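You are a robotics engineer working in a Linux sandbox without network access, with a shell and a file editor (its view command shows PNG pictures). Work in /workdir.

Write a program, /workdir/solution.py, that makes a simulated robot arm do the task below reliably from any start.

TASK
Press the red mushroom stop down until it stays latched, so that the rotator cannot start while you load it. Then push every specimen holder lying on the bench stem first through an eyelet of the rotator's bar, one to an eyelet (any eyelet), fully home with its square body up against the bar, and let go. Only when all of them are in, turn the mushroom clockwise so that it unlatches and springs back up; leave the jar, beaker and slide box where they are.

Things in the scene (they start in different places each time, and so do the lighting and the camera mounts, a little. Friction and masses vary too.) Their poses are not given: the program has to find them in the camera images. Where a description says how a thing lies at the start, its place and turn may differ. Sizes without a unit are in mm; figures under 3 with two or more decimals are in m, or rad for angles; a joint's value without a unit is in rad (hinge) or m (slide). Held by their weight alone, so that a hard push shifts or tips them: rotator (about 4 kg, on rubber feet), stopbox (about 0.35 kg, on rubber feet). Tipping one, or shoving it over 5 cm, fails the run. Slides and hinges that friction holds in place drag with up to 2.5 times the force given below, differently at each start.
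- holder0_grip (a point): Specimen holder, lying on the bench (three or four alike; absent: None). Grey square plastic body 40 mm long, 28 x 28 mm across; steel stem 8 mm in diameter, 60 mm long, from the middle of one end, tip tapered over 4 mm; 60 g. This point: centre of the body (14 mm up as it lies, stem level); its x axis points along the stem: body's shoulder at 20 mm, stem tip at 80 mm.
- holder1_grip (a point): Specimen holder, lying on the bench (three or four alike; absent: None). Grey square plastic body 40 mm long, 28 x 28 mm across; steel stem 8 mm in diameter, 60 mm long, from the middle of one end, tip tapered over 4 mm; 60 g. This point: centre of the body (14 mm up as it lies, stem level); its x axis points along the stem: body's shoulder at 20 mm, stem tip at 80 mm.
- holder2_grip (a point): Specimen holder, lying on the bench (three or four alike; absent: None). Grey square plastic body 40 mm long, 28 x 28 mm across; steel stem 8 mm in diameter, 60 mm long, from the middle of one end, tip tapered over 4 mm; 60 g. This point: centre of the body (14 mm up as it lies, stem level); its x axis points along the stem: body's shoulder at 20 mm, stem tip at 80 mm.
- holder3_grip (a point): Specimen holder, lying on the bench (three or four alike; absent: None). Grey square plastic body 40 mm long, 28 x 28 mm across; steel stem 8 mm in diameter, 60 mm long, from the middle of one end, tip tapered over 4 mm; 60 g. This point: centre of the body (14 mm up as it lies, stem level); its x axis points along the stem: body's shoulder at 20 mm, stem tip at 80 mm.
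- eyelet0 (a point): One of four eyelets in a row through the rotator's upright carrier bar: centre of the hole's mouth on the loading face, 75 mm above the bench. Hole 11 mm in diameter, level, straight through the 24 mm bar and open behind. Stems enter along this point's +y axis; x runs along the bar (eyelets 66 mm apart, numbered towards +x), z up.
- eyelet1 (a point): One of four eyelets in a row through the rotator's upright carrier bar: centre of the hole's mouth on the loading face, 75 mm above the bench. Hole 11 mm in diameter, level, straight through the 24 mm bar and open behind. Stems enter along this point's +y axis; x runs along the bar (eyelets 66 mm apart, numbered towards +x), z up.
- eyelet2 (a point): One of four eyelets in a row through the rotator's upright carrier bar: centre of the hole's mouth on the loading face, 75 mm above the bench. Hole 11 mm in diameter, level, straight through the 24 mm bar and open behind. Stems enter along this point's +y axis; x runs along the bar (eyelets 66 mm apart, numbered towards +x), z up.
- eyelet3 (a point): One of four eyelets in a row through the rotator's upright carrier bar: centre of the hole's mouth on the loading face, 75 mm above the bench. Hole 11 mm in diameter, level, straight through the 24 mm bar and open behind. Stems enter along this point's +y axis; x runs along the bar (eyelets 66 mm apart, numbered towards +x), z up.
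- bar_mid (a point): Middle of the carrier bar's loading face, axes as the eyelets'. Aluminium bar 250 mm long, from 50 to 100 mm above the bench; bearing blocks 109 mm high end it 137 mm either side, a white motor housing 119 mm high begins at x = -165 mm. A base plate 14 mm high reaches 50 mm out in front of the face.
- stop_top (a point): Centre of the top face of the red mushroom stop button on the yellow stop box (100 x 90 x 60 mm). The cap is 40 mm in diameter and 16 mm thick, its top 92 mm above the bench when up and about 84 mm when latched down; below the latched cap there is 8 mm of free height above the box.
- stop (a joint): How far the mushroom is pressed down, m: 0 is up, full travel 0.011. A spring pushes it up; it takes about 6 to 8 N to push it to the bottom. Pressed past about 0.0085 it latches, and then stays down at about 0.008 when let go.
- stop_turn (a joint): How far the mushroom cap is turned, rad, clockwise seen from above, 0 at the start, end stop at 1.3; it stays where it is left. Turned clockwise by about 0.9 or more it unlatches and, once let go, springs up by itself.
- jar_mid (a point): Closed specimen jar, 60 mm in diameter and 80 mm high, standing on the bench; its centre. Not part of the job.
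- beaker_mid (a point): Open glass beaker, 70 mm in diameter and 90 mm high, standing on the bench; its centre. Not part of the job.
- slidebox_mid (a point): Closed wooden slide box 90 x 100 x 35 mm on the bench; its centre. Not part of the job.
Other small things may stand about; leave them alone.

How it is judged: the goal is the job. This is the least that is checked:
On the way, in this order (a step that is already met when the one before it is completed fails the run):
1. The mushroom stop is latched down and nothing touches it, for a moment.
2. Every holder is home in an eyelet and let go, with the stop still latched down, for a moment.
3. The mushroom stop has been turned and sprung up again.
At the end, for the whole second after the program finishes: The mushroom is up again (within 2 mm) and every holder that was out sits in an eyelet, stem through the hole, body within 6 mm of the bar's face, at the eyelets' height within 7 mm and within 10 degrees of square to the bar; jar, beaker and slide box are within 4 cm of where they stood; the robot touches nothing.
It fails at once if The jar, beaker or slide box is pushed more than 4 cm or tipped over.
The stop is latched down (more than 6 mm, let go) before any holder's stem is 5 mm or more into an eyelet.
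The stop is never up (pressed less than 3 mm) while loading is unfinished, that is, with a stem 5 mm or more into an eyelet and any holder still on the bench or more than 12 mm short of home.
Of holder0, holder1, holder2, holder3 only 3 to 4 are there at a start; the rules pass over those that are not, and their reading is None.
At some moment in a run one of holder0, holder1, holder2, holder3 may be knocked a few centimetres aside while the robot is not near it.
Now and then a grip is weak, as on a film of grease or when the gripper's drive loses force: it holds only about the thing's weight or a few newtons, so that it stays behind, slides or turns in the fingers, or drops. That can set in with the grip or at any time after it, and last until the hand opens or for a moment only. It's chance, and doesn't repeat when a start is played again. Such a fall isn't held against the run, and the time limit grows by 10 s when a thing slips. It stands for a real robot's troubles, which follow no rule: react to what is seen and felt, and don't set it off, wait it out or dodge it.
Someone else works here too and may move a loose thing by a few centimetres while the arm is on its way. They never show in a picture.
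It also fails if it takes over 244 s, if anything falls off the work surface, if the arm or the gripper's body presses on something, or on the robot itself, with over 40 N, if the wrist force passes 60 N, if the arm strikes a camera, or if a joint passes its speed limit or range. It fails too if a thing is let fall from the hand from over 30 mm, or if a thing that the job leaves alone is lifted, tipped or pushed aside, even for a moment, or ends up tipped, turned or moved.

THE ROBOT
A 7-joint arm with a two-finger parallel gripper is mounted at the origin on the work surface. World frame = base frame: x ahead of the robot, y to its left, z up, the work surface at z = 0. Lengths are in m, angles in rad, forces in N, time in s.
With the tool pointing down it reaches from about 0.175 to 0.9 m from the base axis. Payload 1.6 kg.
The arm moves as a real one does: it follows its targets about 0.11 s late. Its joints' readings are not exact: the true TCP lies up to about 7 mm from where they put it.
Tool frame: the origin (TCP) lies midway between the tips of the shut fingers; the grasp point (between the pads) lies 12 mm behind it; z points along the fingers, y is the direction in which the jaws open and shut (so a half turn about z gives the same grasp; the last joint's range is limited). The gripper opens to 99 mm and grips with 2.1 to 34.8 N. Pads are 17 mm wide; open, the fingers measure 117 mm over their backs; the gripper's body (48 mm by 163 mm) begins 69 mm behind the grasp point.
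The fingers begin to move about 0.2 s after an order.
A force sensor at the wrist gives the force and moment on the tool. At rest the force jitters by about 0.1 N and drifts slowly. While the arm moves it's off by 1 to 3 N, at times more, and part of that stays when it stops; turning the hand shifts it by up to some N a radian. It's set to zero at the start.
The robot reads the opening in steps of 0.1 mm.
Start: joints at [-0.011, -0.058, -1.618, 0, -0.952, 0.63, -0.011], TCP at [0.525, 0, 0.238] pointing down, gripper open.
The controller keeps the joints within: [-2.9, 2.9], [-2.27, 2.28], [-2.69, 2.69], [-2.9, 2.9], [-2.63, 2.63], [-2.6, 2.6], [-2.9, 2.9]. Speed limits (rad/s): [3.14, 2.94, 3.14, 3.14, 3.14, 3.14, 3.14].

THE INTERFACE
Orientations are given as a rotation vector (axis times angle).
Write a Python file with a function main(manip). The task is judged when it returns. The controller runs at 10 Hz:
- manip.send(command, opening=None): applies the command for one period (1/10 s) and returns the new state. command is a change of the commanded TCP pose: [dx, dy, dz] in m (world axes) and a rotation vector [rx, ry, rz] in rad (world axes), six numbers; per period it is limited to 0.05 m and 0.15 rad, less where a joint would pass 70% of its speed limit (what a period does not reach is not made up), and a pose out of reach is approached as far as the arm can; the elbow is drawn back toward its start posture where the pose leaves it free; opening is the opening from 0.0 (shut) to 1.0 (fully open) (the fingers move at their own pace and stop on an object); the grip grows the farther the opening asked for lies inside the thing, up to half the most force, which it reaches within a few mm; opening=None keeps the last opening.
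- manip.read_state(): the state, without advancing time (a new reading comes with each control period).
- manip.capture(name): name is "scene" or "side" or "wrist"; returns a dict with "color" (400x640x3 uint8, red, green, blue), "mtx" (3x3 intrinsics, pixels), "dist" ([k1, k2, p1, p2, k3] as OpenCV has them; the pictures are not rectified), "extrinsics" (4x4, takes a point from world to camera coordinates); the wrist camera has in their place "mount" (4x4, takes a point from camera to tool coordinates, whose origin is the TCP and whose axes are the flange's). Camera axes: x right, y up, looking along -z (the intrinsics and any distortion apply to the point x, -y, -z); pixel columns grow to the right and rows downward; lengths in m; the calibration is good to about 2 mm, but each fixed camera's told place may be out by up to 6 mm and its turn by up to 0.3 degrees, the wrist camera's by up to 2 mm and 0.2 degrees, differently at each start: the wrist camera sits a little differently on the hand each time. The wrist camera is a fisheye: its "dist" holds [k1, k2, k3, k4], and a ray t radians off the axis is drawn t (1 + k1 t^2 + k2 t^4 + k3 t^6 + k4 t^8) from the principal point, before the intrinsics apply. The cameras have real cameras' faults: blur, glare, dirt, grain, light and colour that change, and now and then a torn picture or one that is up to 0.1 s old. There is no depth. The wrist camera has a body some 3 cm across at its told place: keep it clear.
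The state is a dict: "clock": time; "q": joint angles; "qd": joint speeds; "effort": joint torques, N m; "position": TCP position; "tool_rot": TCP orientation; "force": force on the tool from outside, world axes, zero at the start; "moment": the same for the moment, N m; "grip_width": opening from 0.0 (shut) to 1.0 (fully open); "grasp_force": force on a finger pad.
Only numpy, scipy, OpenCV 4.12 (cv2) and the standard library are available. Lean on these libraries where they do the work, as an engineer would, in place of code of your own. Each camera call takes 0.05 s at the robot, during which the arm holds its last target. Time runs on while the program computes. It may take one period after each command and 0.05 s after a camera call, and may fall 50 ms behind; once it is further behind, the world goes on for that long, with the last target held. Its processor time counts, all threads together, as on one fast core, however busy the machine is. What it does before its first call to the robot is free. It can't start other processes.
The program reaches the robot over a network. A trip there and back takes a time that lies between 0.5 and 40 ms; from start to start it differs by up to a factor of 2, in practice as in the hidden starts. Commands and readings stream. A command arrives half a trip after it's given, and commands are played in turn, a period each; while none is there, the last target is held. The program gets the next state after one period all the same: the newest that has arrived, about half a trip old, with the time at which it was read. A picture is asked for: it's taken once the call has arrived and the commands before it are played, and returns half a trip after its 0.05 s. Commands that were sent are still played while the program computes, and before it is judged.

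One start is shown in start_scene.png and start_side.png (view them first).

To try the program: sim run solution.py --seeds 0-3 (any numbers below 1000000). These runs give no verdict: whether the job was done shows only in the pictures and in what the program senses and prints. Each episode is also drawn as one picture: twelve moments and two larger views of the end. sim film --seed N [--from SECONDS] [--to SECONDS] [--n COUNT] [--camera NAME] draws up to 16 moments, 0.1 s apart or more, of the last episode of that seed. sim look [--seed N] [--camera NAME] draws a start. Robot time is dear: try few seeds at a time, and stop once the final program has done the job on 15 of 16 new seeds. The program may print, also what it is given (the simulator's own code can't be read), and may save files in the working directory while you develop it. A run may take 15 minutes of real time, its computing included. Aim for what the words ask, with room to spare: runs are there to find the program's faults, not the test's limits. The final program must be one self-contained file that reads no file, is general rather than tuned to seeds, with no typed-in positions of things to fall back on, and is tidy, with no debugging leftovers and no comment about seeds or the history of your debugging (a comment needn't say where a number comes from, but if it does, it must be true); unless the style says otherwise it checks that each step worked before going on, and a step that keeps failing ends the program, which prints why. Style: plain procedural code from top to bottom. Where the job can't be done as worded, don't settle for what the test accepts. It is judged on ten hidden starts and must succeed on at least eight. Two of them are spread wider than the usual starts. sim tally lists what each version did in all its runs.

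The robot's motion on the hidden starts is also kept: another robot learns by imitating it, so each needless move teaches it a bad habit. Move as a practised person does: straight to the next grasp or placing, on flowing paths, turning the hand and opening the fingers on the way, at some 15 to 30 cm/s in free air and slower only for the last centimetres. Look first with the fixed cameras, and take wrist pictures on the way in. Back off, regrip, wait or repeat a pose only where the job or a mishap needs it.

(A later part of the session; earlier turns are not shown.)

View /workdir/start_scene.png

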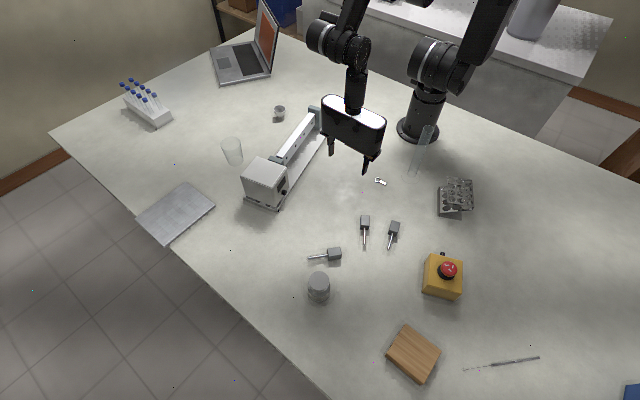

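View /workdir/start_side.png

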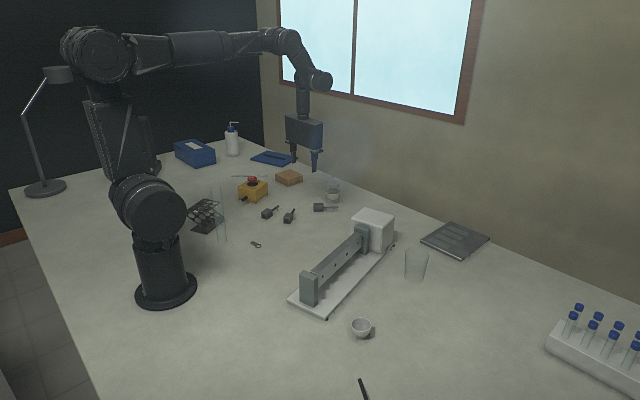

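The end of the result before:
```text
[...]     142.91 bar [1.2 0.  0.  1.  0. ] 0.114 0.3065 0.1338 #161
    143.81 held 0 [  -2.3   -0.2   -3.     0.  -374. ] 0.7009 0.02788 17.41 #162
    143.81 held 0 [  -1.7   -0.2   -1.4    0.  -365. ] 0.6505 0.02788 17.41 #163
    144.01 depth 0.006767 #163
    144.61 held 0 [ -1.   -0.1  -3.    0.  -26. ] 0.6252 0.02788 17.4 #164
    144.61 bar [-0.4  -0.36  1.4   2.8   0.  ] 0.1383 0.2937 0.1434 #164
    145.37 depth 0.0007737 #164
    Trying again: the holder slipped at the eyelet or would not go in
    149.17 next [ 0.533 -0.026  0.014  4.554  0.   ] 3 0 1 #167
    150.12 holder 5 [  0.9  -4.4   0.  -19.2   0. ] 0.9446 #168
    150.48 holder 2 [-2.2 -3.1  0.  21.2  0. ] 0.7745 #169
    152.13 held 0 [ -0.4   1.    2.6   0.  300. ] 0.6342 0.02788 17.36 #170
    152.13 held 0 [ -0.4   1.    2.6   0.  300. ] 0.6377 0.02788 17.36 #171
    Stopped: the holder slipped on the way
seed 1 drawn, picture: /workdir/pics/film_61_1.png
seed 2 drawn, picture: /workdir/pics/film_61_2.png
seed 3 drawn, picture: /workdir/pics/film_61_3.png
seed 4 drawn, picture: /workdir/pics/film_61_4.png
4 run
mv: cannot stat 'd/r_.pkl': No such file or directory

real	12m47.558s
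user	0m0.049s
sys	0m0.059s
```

```bash
cd /workdir; python3 -c "
from v import *
L=[]
for s,k in ((1,32),(1,37),(1,38),(1,40),(1,42),(2,17),(2,19),(2,10),(2,15),(3,26),(3,30),(2,49)):
    im=br(V(s,k)['color'])[:350].copy();cv2.putText(im,f'{s} {k}',(5,25),0,.8,(255,0,0),2);L.append(im)
mos(L,3,'a')
print('\n'.join([t for t in rec(2)[2] if ' in ' in t and 11<float(t.split()[0])<24]))
"
```

View /workdir/pics/a.png

```text
11.13   in -8.524 -8.524 0 0 0 17.37 #8
11.33   in -4.524 -8.115 0.2797 0.3413 -0.2489 17.37 #8
11.43   in -2.262 -5.155 0.2879 -0.08806 0.03758 17.37 #8
11.53   in -0.2618 -2.317 -0.04868 -0.07308 -0.2218 17.37 #8
11.63   in 1.738 -0.1508 0.1633 0.1323 -0.3663 17.37 #8
11.73   in 3.738 1.854 0.1785 -0.01926 -0.09527 17.37 #8
11.83   in 5.738 3.809 -0.07221 0.5549 0.5555 17.37 #8
11.93   in 8.23 5.858 0.4244 0.8888 0.9458 17.37 #8
12.03   in 12.38 8.503 0.4751 1.17 0.727 17.37 #8
12.18   in 19.31 13.48 0.9884 1.206 0.7842 17.37 #9
12.28   in 27.31 19.45 0.3943 1.656 1.063 17.37 #9
12.38   in 35.31 27.48 0.6374 1.861 1.025 17.37 #9
12.48   in 43.31 35.71 -0.1471 1.164 0.7023 17.37 #9
12.58   in 51.31 43.78 0.02628 1.048 0.1888 17.37 #9
12.68   in 55.65 51.31 -0.0918 1.005 0.7791 17.37 #9
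12.78   in 57.83 55.93 0.3479 0.499 0.3154 17.37 #9
12.88   in 59.33 58.13 0.2705 0.4799 0.1573 17.37 #9
12.98   in 60.83 59.14 4.101 -0.5576 -0.6529 17.38 #9
21.60   in -9.23 -9.23 0 0 0 17.4 #17
21.75   in -5.23 -8.569 0.2366 -0.07938 0.05537 17.4 #17
21.85   in -2.615 -5.404 -0.3412 -0.3586 -0.09966 17.4 #17
21.95   in -0.6149 -2.331 -0.2484 -0.2818 -0.06626 17.4 #17
22.05   in 1.385 -0.1686 -0.0955 -0.3691 0.09387 17.4 #17
22.15   in 3.385 1.677 2.71 -0.05846 0.7769 17.4 #17
22.25   in 5.385 1.987 7.913 0.4762 1.332 17.4 #17
22.85   in -9.543 -9.543 0 0 0 17.4 #18
23.00   in -5.543 -9.429 0.2405 0.169 -0.02145 17.4 #18
23.10   in -2.771 -6.612 -0.005201 0.2318 -0.03883 17.4 #18
23.20   in -0.7713 -3.298 0.09563 -0.1644 0.1252 17.4 #18
23.30   in 1.229 -0.9411 0.1736 0.09987 0.05409 17.4 #18
23.40   in 3.229 1.061 0.4361 0.0497 0.01285 17.4 #18
23.50   in 5.229 2.881 0.9489 0.3416 1.498 17.4 #18
23.60   in 7.381 4.484 2.75 0.7196 3.551 17.4 #18
23.70   in 10.97 6.68 1.112 0.8371 3.765 17.4 #18
```

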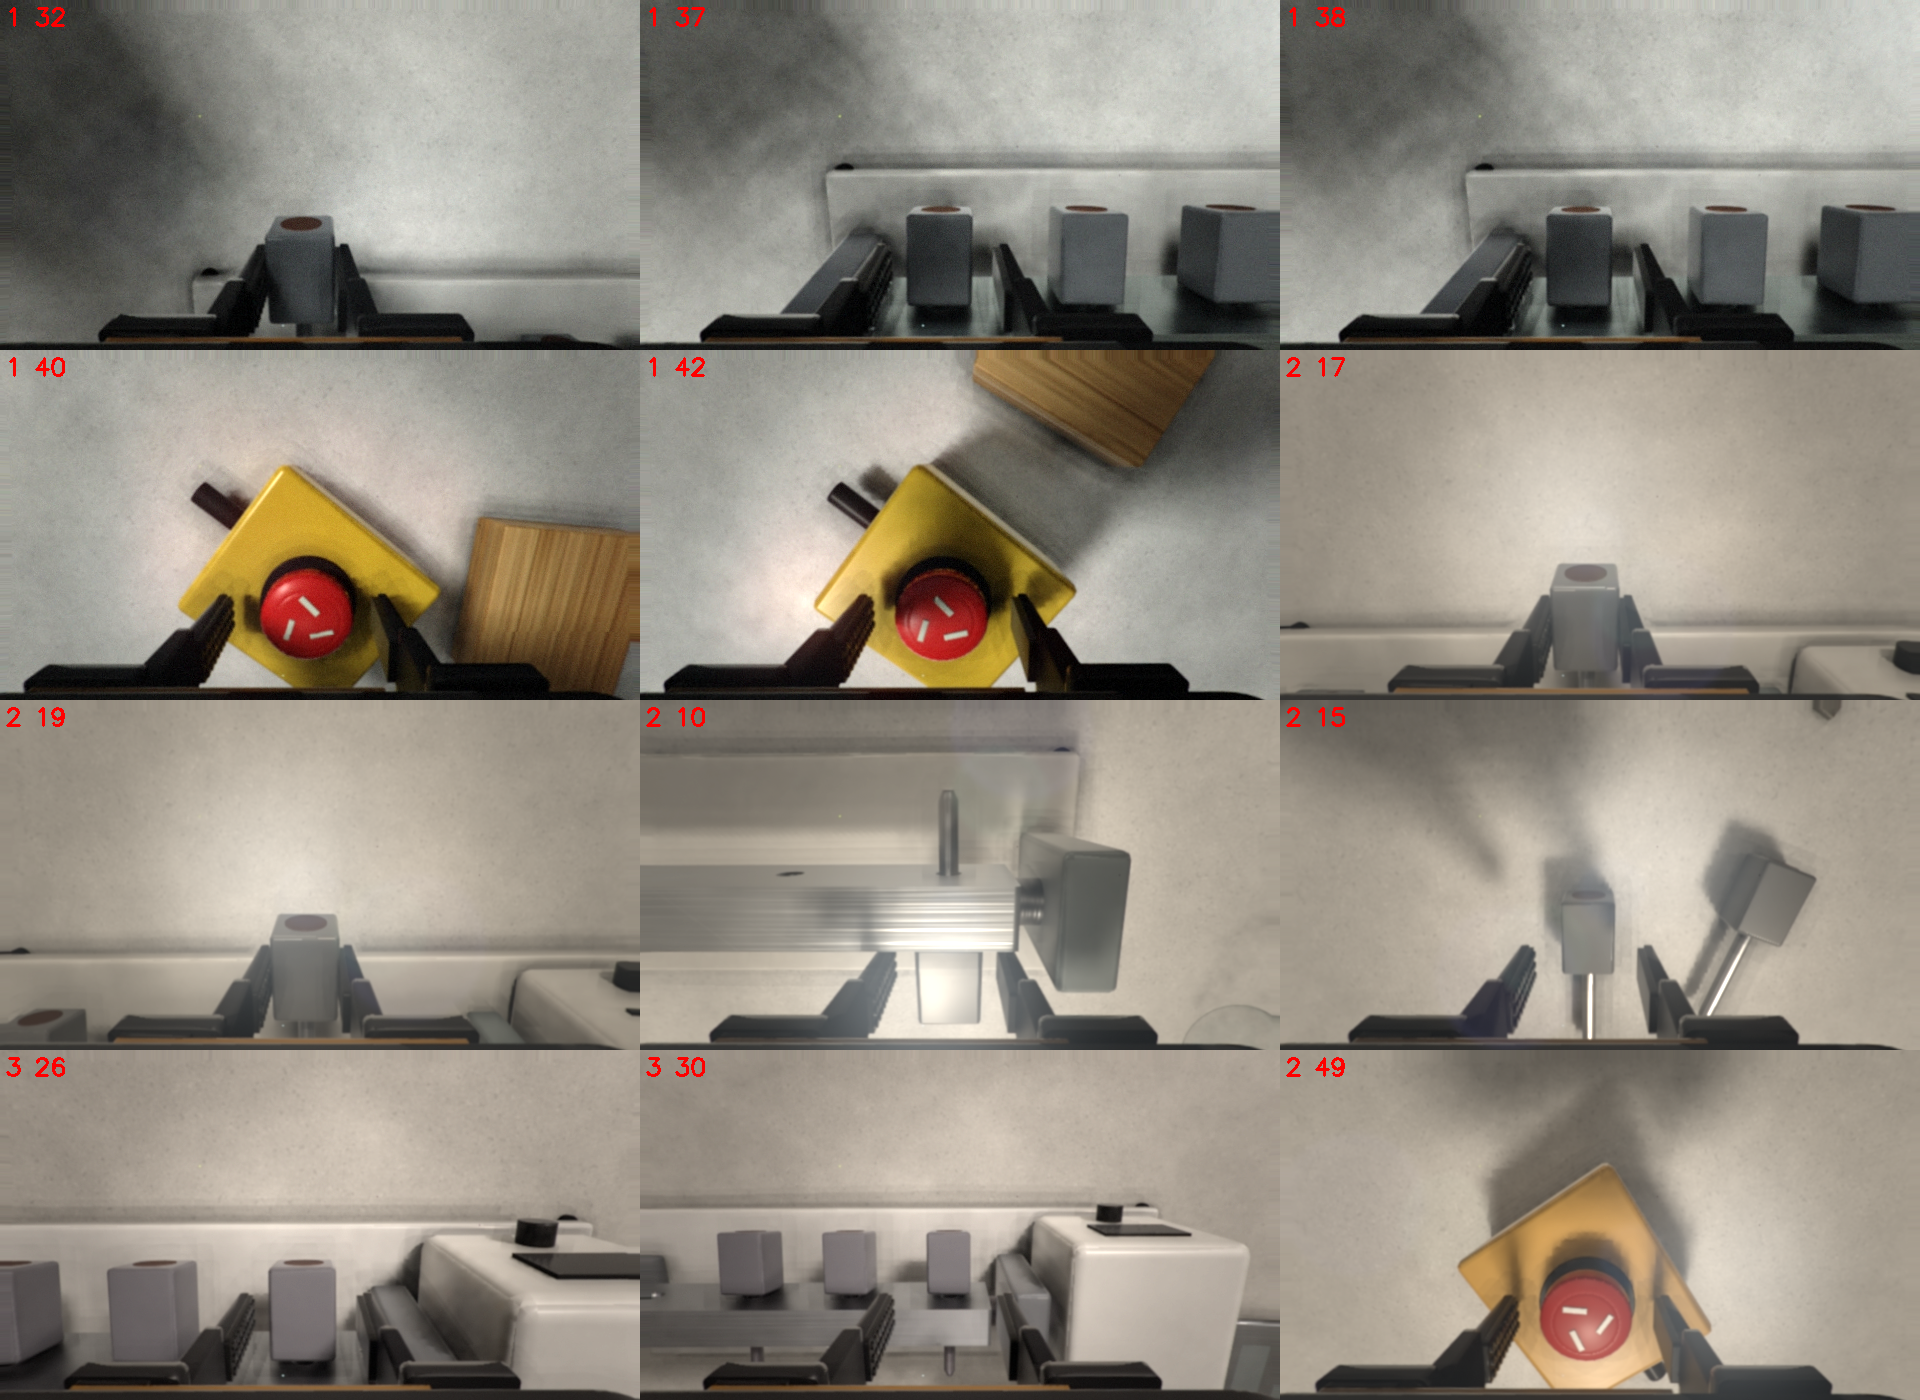

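```bash
cd /workdir; sim film --seed 2 --from 54.2 --to 55.2 --n 4 --camera scene; sim film --seed 1 --from 44.7 --to 45.7 --n 4 --camera scene; python3 -c "
import cv2;print(cv2.imread('pics/film_61_1.png').shape)"; ls -t pics | head -3
```

View /workdir/pics/film_61_2.png

```text
picture: /workdir/pics/part_0_2.png
picture: /workdir/pics/part_1_1.png
(1125, 1200, 3)
part_1_1.png
part_0_2.png
a.png
```

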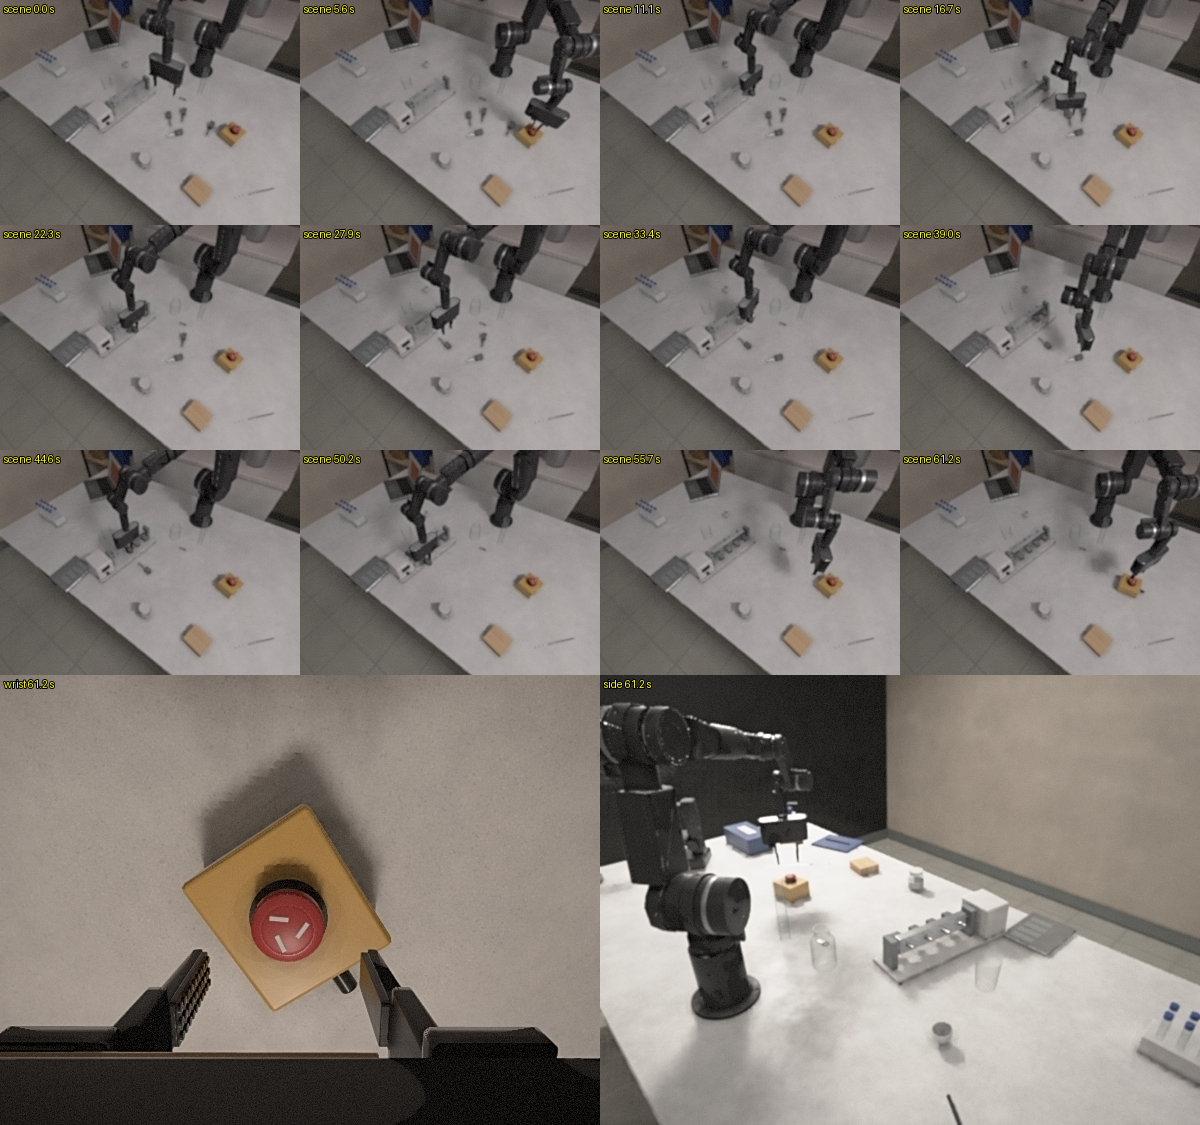

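View /workdir/pics/part_0_2.png

```bash
cd /workdir; python3 -c "
from v import *
for c,o,s in rec(1)[0]:
    if 47.2<s['clock']<49.3:print('%.1f'%s['clock'],s['force'].round(1),s['moment'].round(2))
"; cat > t9.py <<'E'
from v import *
import t1,time
from u import load
G=pickle.load(open('d/G.pkl','rb'));O=pickle.load(open('d/t1.pkl','rb'))
for i in range(48):
    d=load(i);W=[make_view(n,d[n][1],t1.tool(d['s']),.099) for n in('scene','side','wrist')]
    R,sc=find_rotator(W);o=[]
    if distance(R,O[i][0])>.006:o.append(('ROT',R-O[i][0]))
    for n in (3,2):
        H=find_holders(W[:n],R,[])
        for p in G[i]:
            if not any(distance(p,q)<.02 and abs(wrap(p[3]-q[3]))<.3 for q in H):o.append((n,'miss',p[:2],[round(float(evidence(v,track_holder(v,p)[0])),2) for v in W]))
        for p in H:
            if not any(distance(p,q)<.02 for q in G[i]):o.append((n,'extra',p[:2],[round(float(evidence(v,track_holder(v,p)[0])),2) for v in W]))
    if o:print(i,*o)
E
OMP_NUM_THREADS=1 python3 t9.py
```

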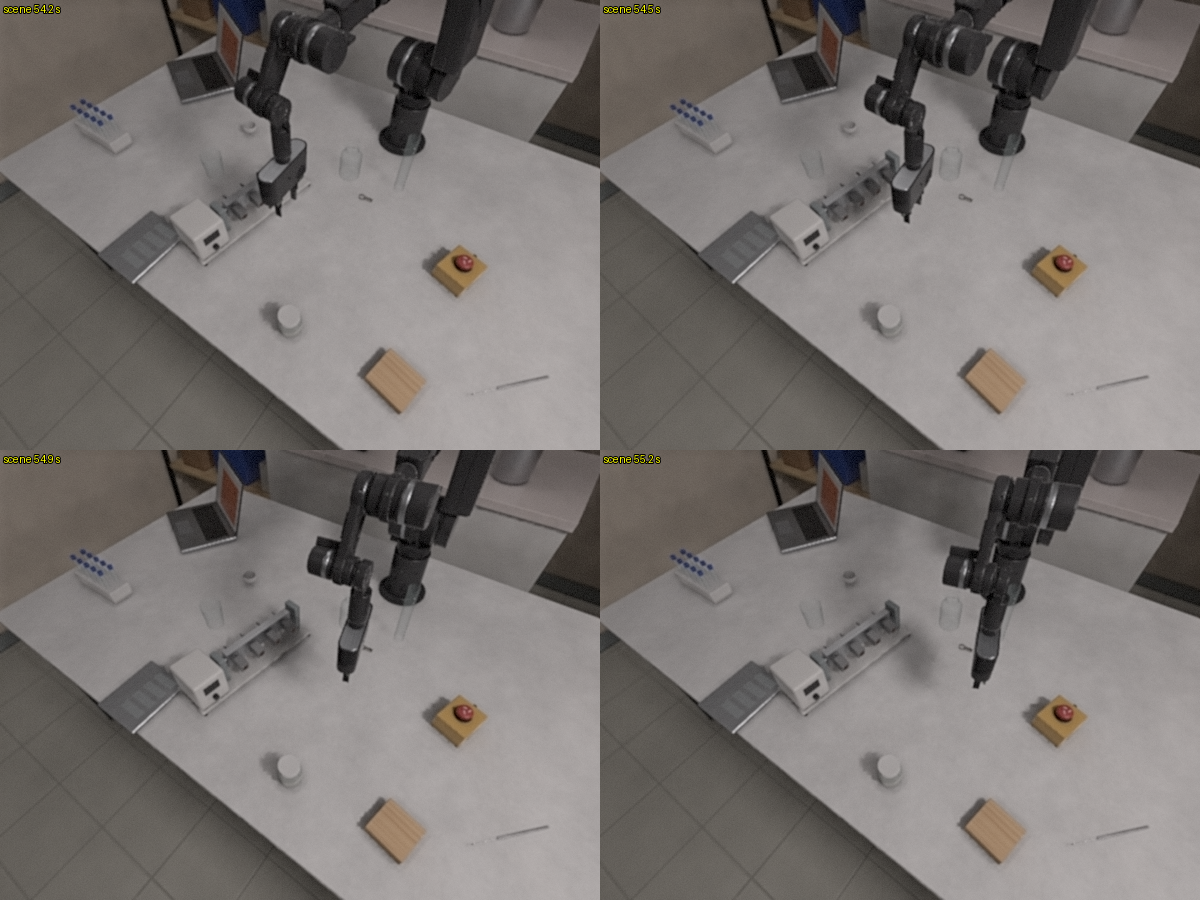

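```text
47.3 [0.  0.7 0.1] [-0. -0.  0.]
47.4 [0.  0.7 0.2] [-0. -0.  0.]
47.5 [0.2 0.8 0.3] [0. 0. 0.]
47.6 [ 0.5  0.8 -1.1] [ 0.03 -0.05 -0.01]
47.7 [ 0.8  1.1 -1.5] [ 0.04 -0.09 -0.  ]
47.8 [ 0.3  0.9 -1.3] [ 0.02 -0.02  0.04]
47.9 [ 0.   1.  -1.4] [-0.    0.    0.05]
48.0 [ 0.4  0.7 -0.7] [-0.   -0.    0.04]
48.1 [ 0.3  0.3 -1.5] [-0.   -0.01  0.04]
48.2 [ 0.9  1.  -1.9] [ 0.   -0.03  0.04]
48.3 [-0.   0.4 -1.7] [ 0.01 -0.04  0.03]
48.4 [ 0.2  0.8 -1.4] [ 0.   -0.07  0.02]
48.5 [ 0.4  1.1 -1.6] [ 0.   -0.15  0.04]
48.6 [ 0.5  0.1 -1.5] [-0.01 -0.15  0.04]
48.7 [ 0.9 -0.1 -1.6] [-0.02 -0.17  0.04]
48.8 [ 0.8  0.5 -1.6] [-0.04 -0.17  0.03]
48.9 [ 1.   0.5 -1.2] [-0.05 -0.18  0.04]
49.0 [ 1.   0.3 -1.2] [-0.07 -0.18  0.04]
49.1 [ 0.9  0.3 -1.2] [-0.07 -0.19  0.03]
49.2 [ 0.9  0.3 -1. ] [-0.05 -0.19  0.05]
0 (2, 'miss', array([0.565, 0.059]), [-0.1, 0.46, 0.25])
11 (3, 'miss', array([0.668, 0.12 ]), [-0.15, 0.4, -0.03]) (2, 'miss', array([0.668, 0.12 ]), [-0.15, 0.4, -0.03])
12 (3, 'miss', array([ 0.669, -0.136]), [0.07, 0.46, -0.15]) (2, 'miss', array([ 0.669, -0.136]), [0.07, 0.46, -0.15])
19 ('ROT', array([-0.005, -0.009,  0.   ,  0.01 ,  0.   ]))
25 (2, 'miss', array([0.626, 0.014]), [0.26, 0.44, 0.22])
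26 (2, 'miss', array([0.563, 0.227]), [0.17, 0.52, 0.24])
27 (2, 'miss', array([0.624, 0.23 ]), [0.15, -0.15, 0.24])
31 (3, 'miss', array([0.473, 0.049]), [-0.09, 0.32, 0.16]) (3, 'extra', array([0.497, 0.063]), [0.16, -0.15, 0.16]) (2, 'miss', array([0.473, 0.049]), [-0.09, 0.32, 0.16])
35 (2, 'miss', array([ 0.59 , -0.059]), [0.45, 0.47, 0.13])
45 (2, 'miss', array([0.463, 0.098]), [-0.15, 0.42, 0.05])
46 (2, 'miss', array([ 0.567, -0.033]), [0.19, -0.12, 0.23])
```

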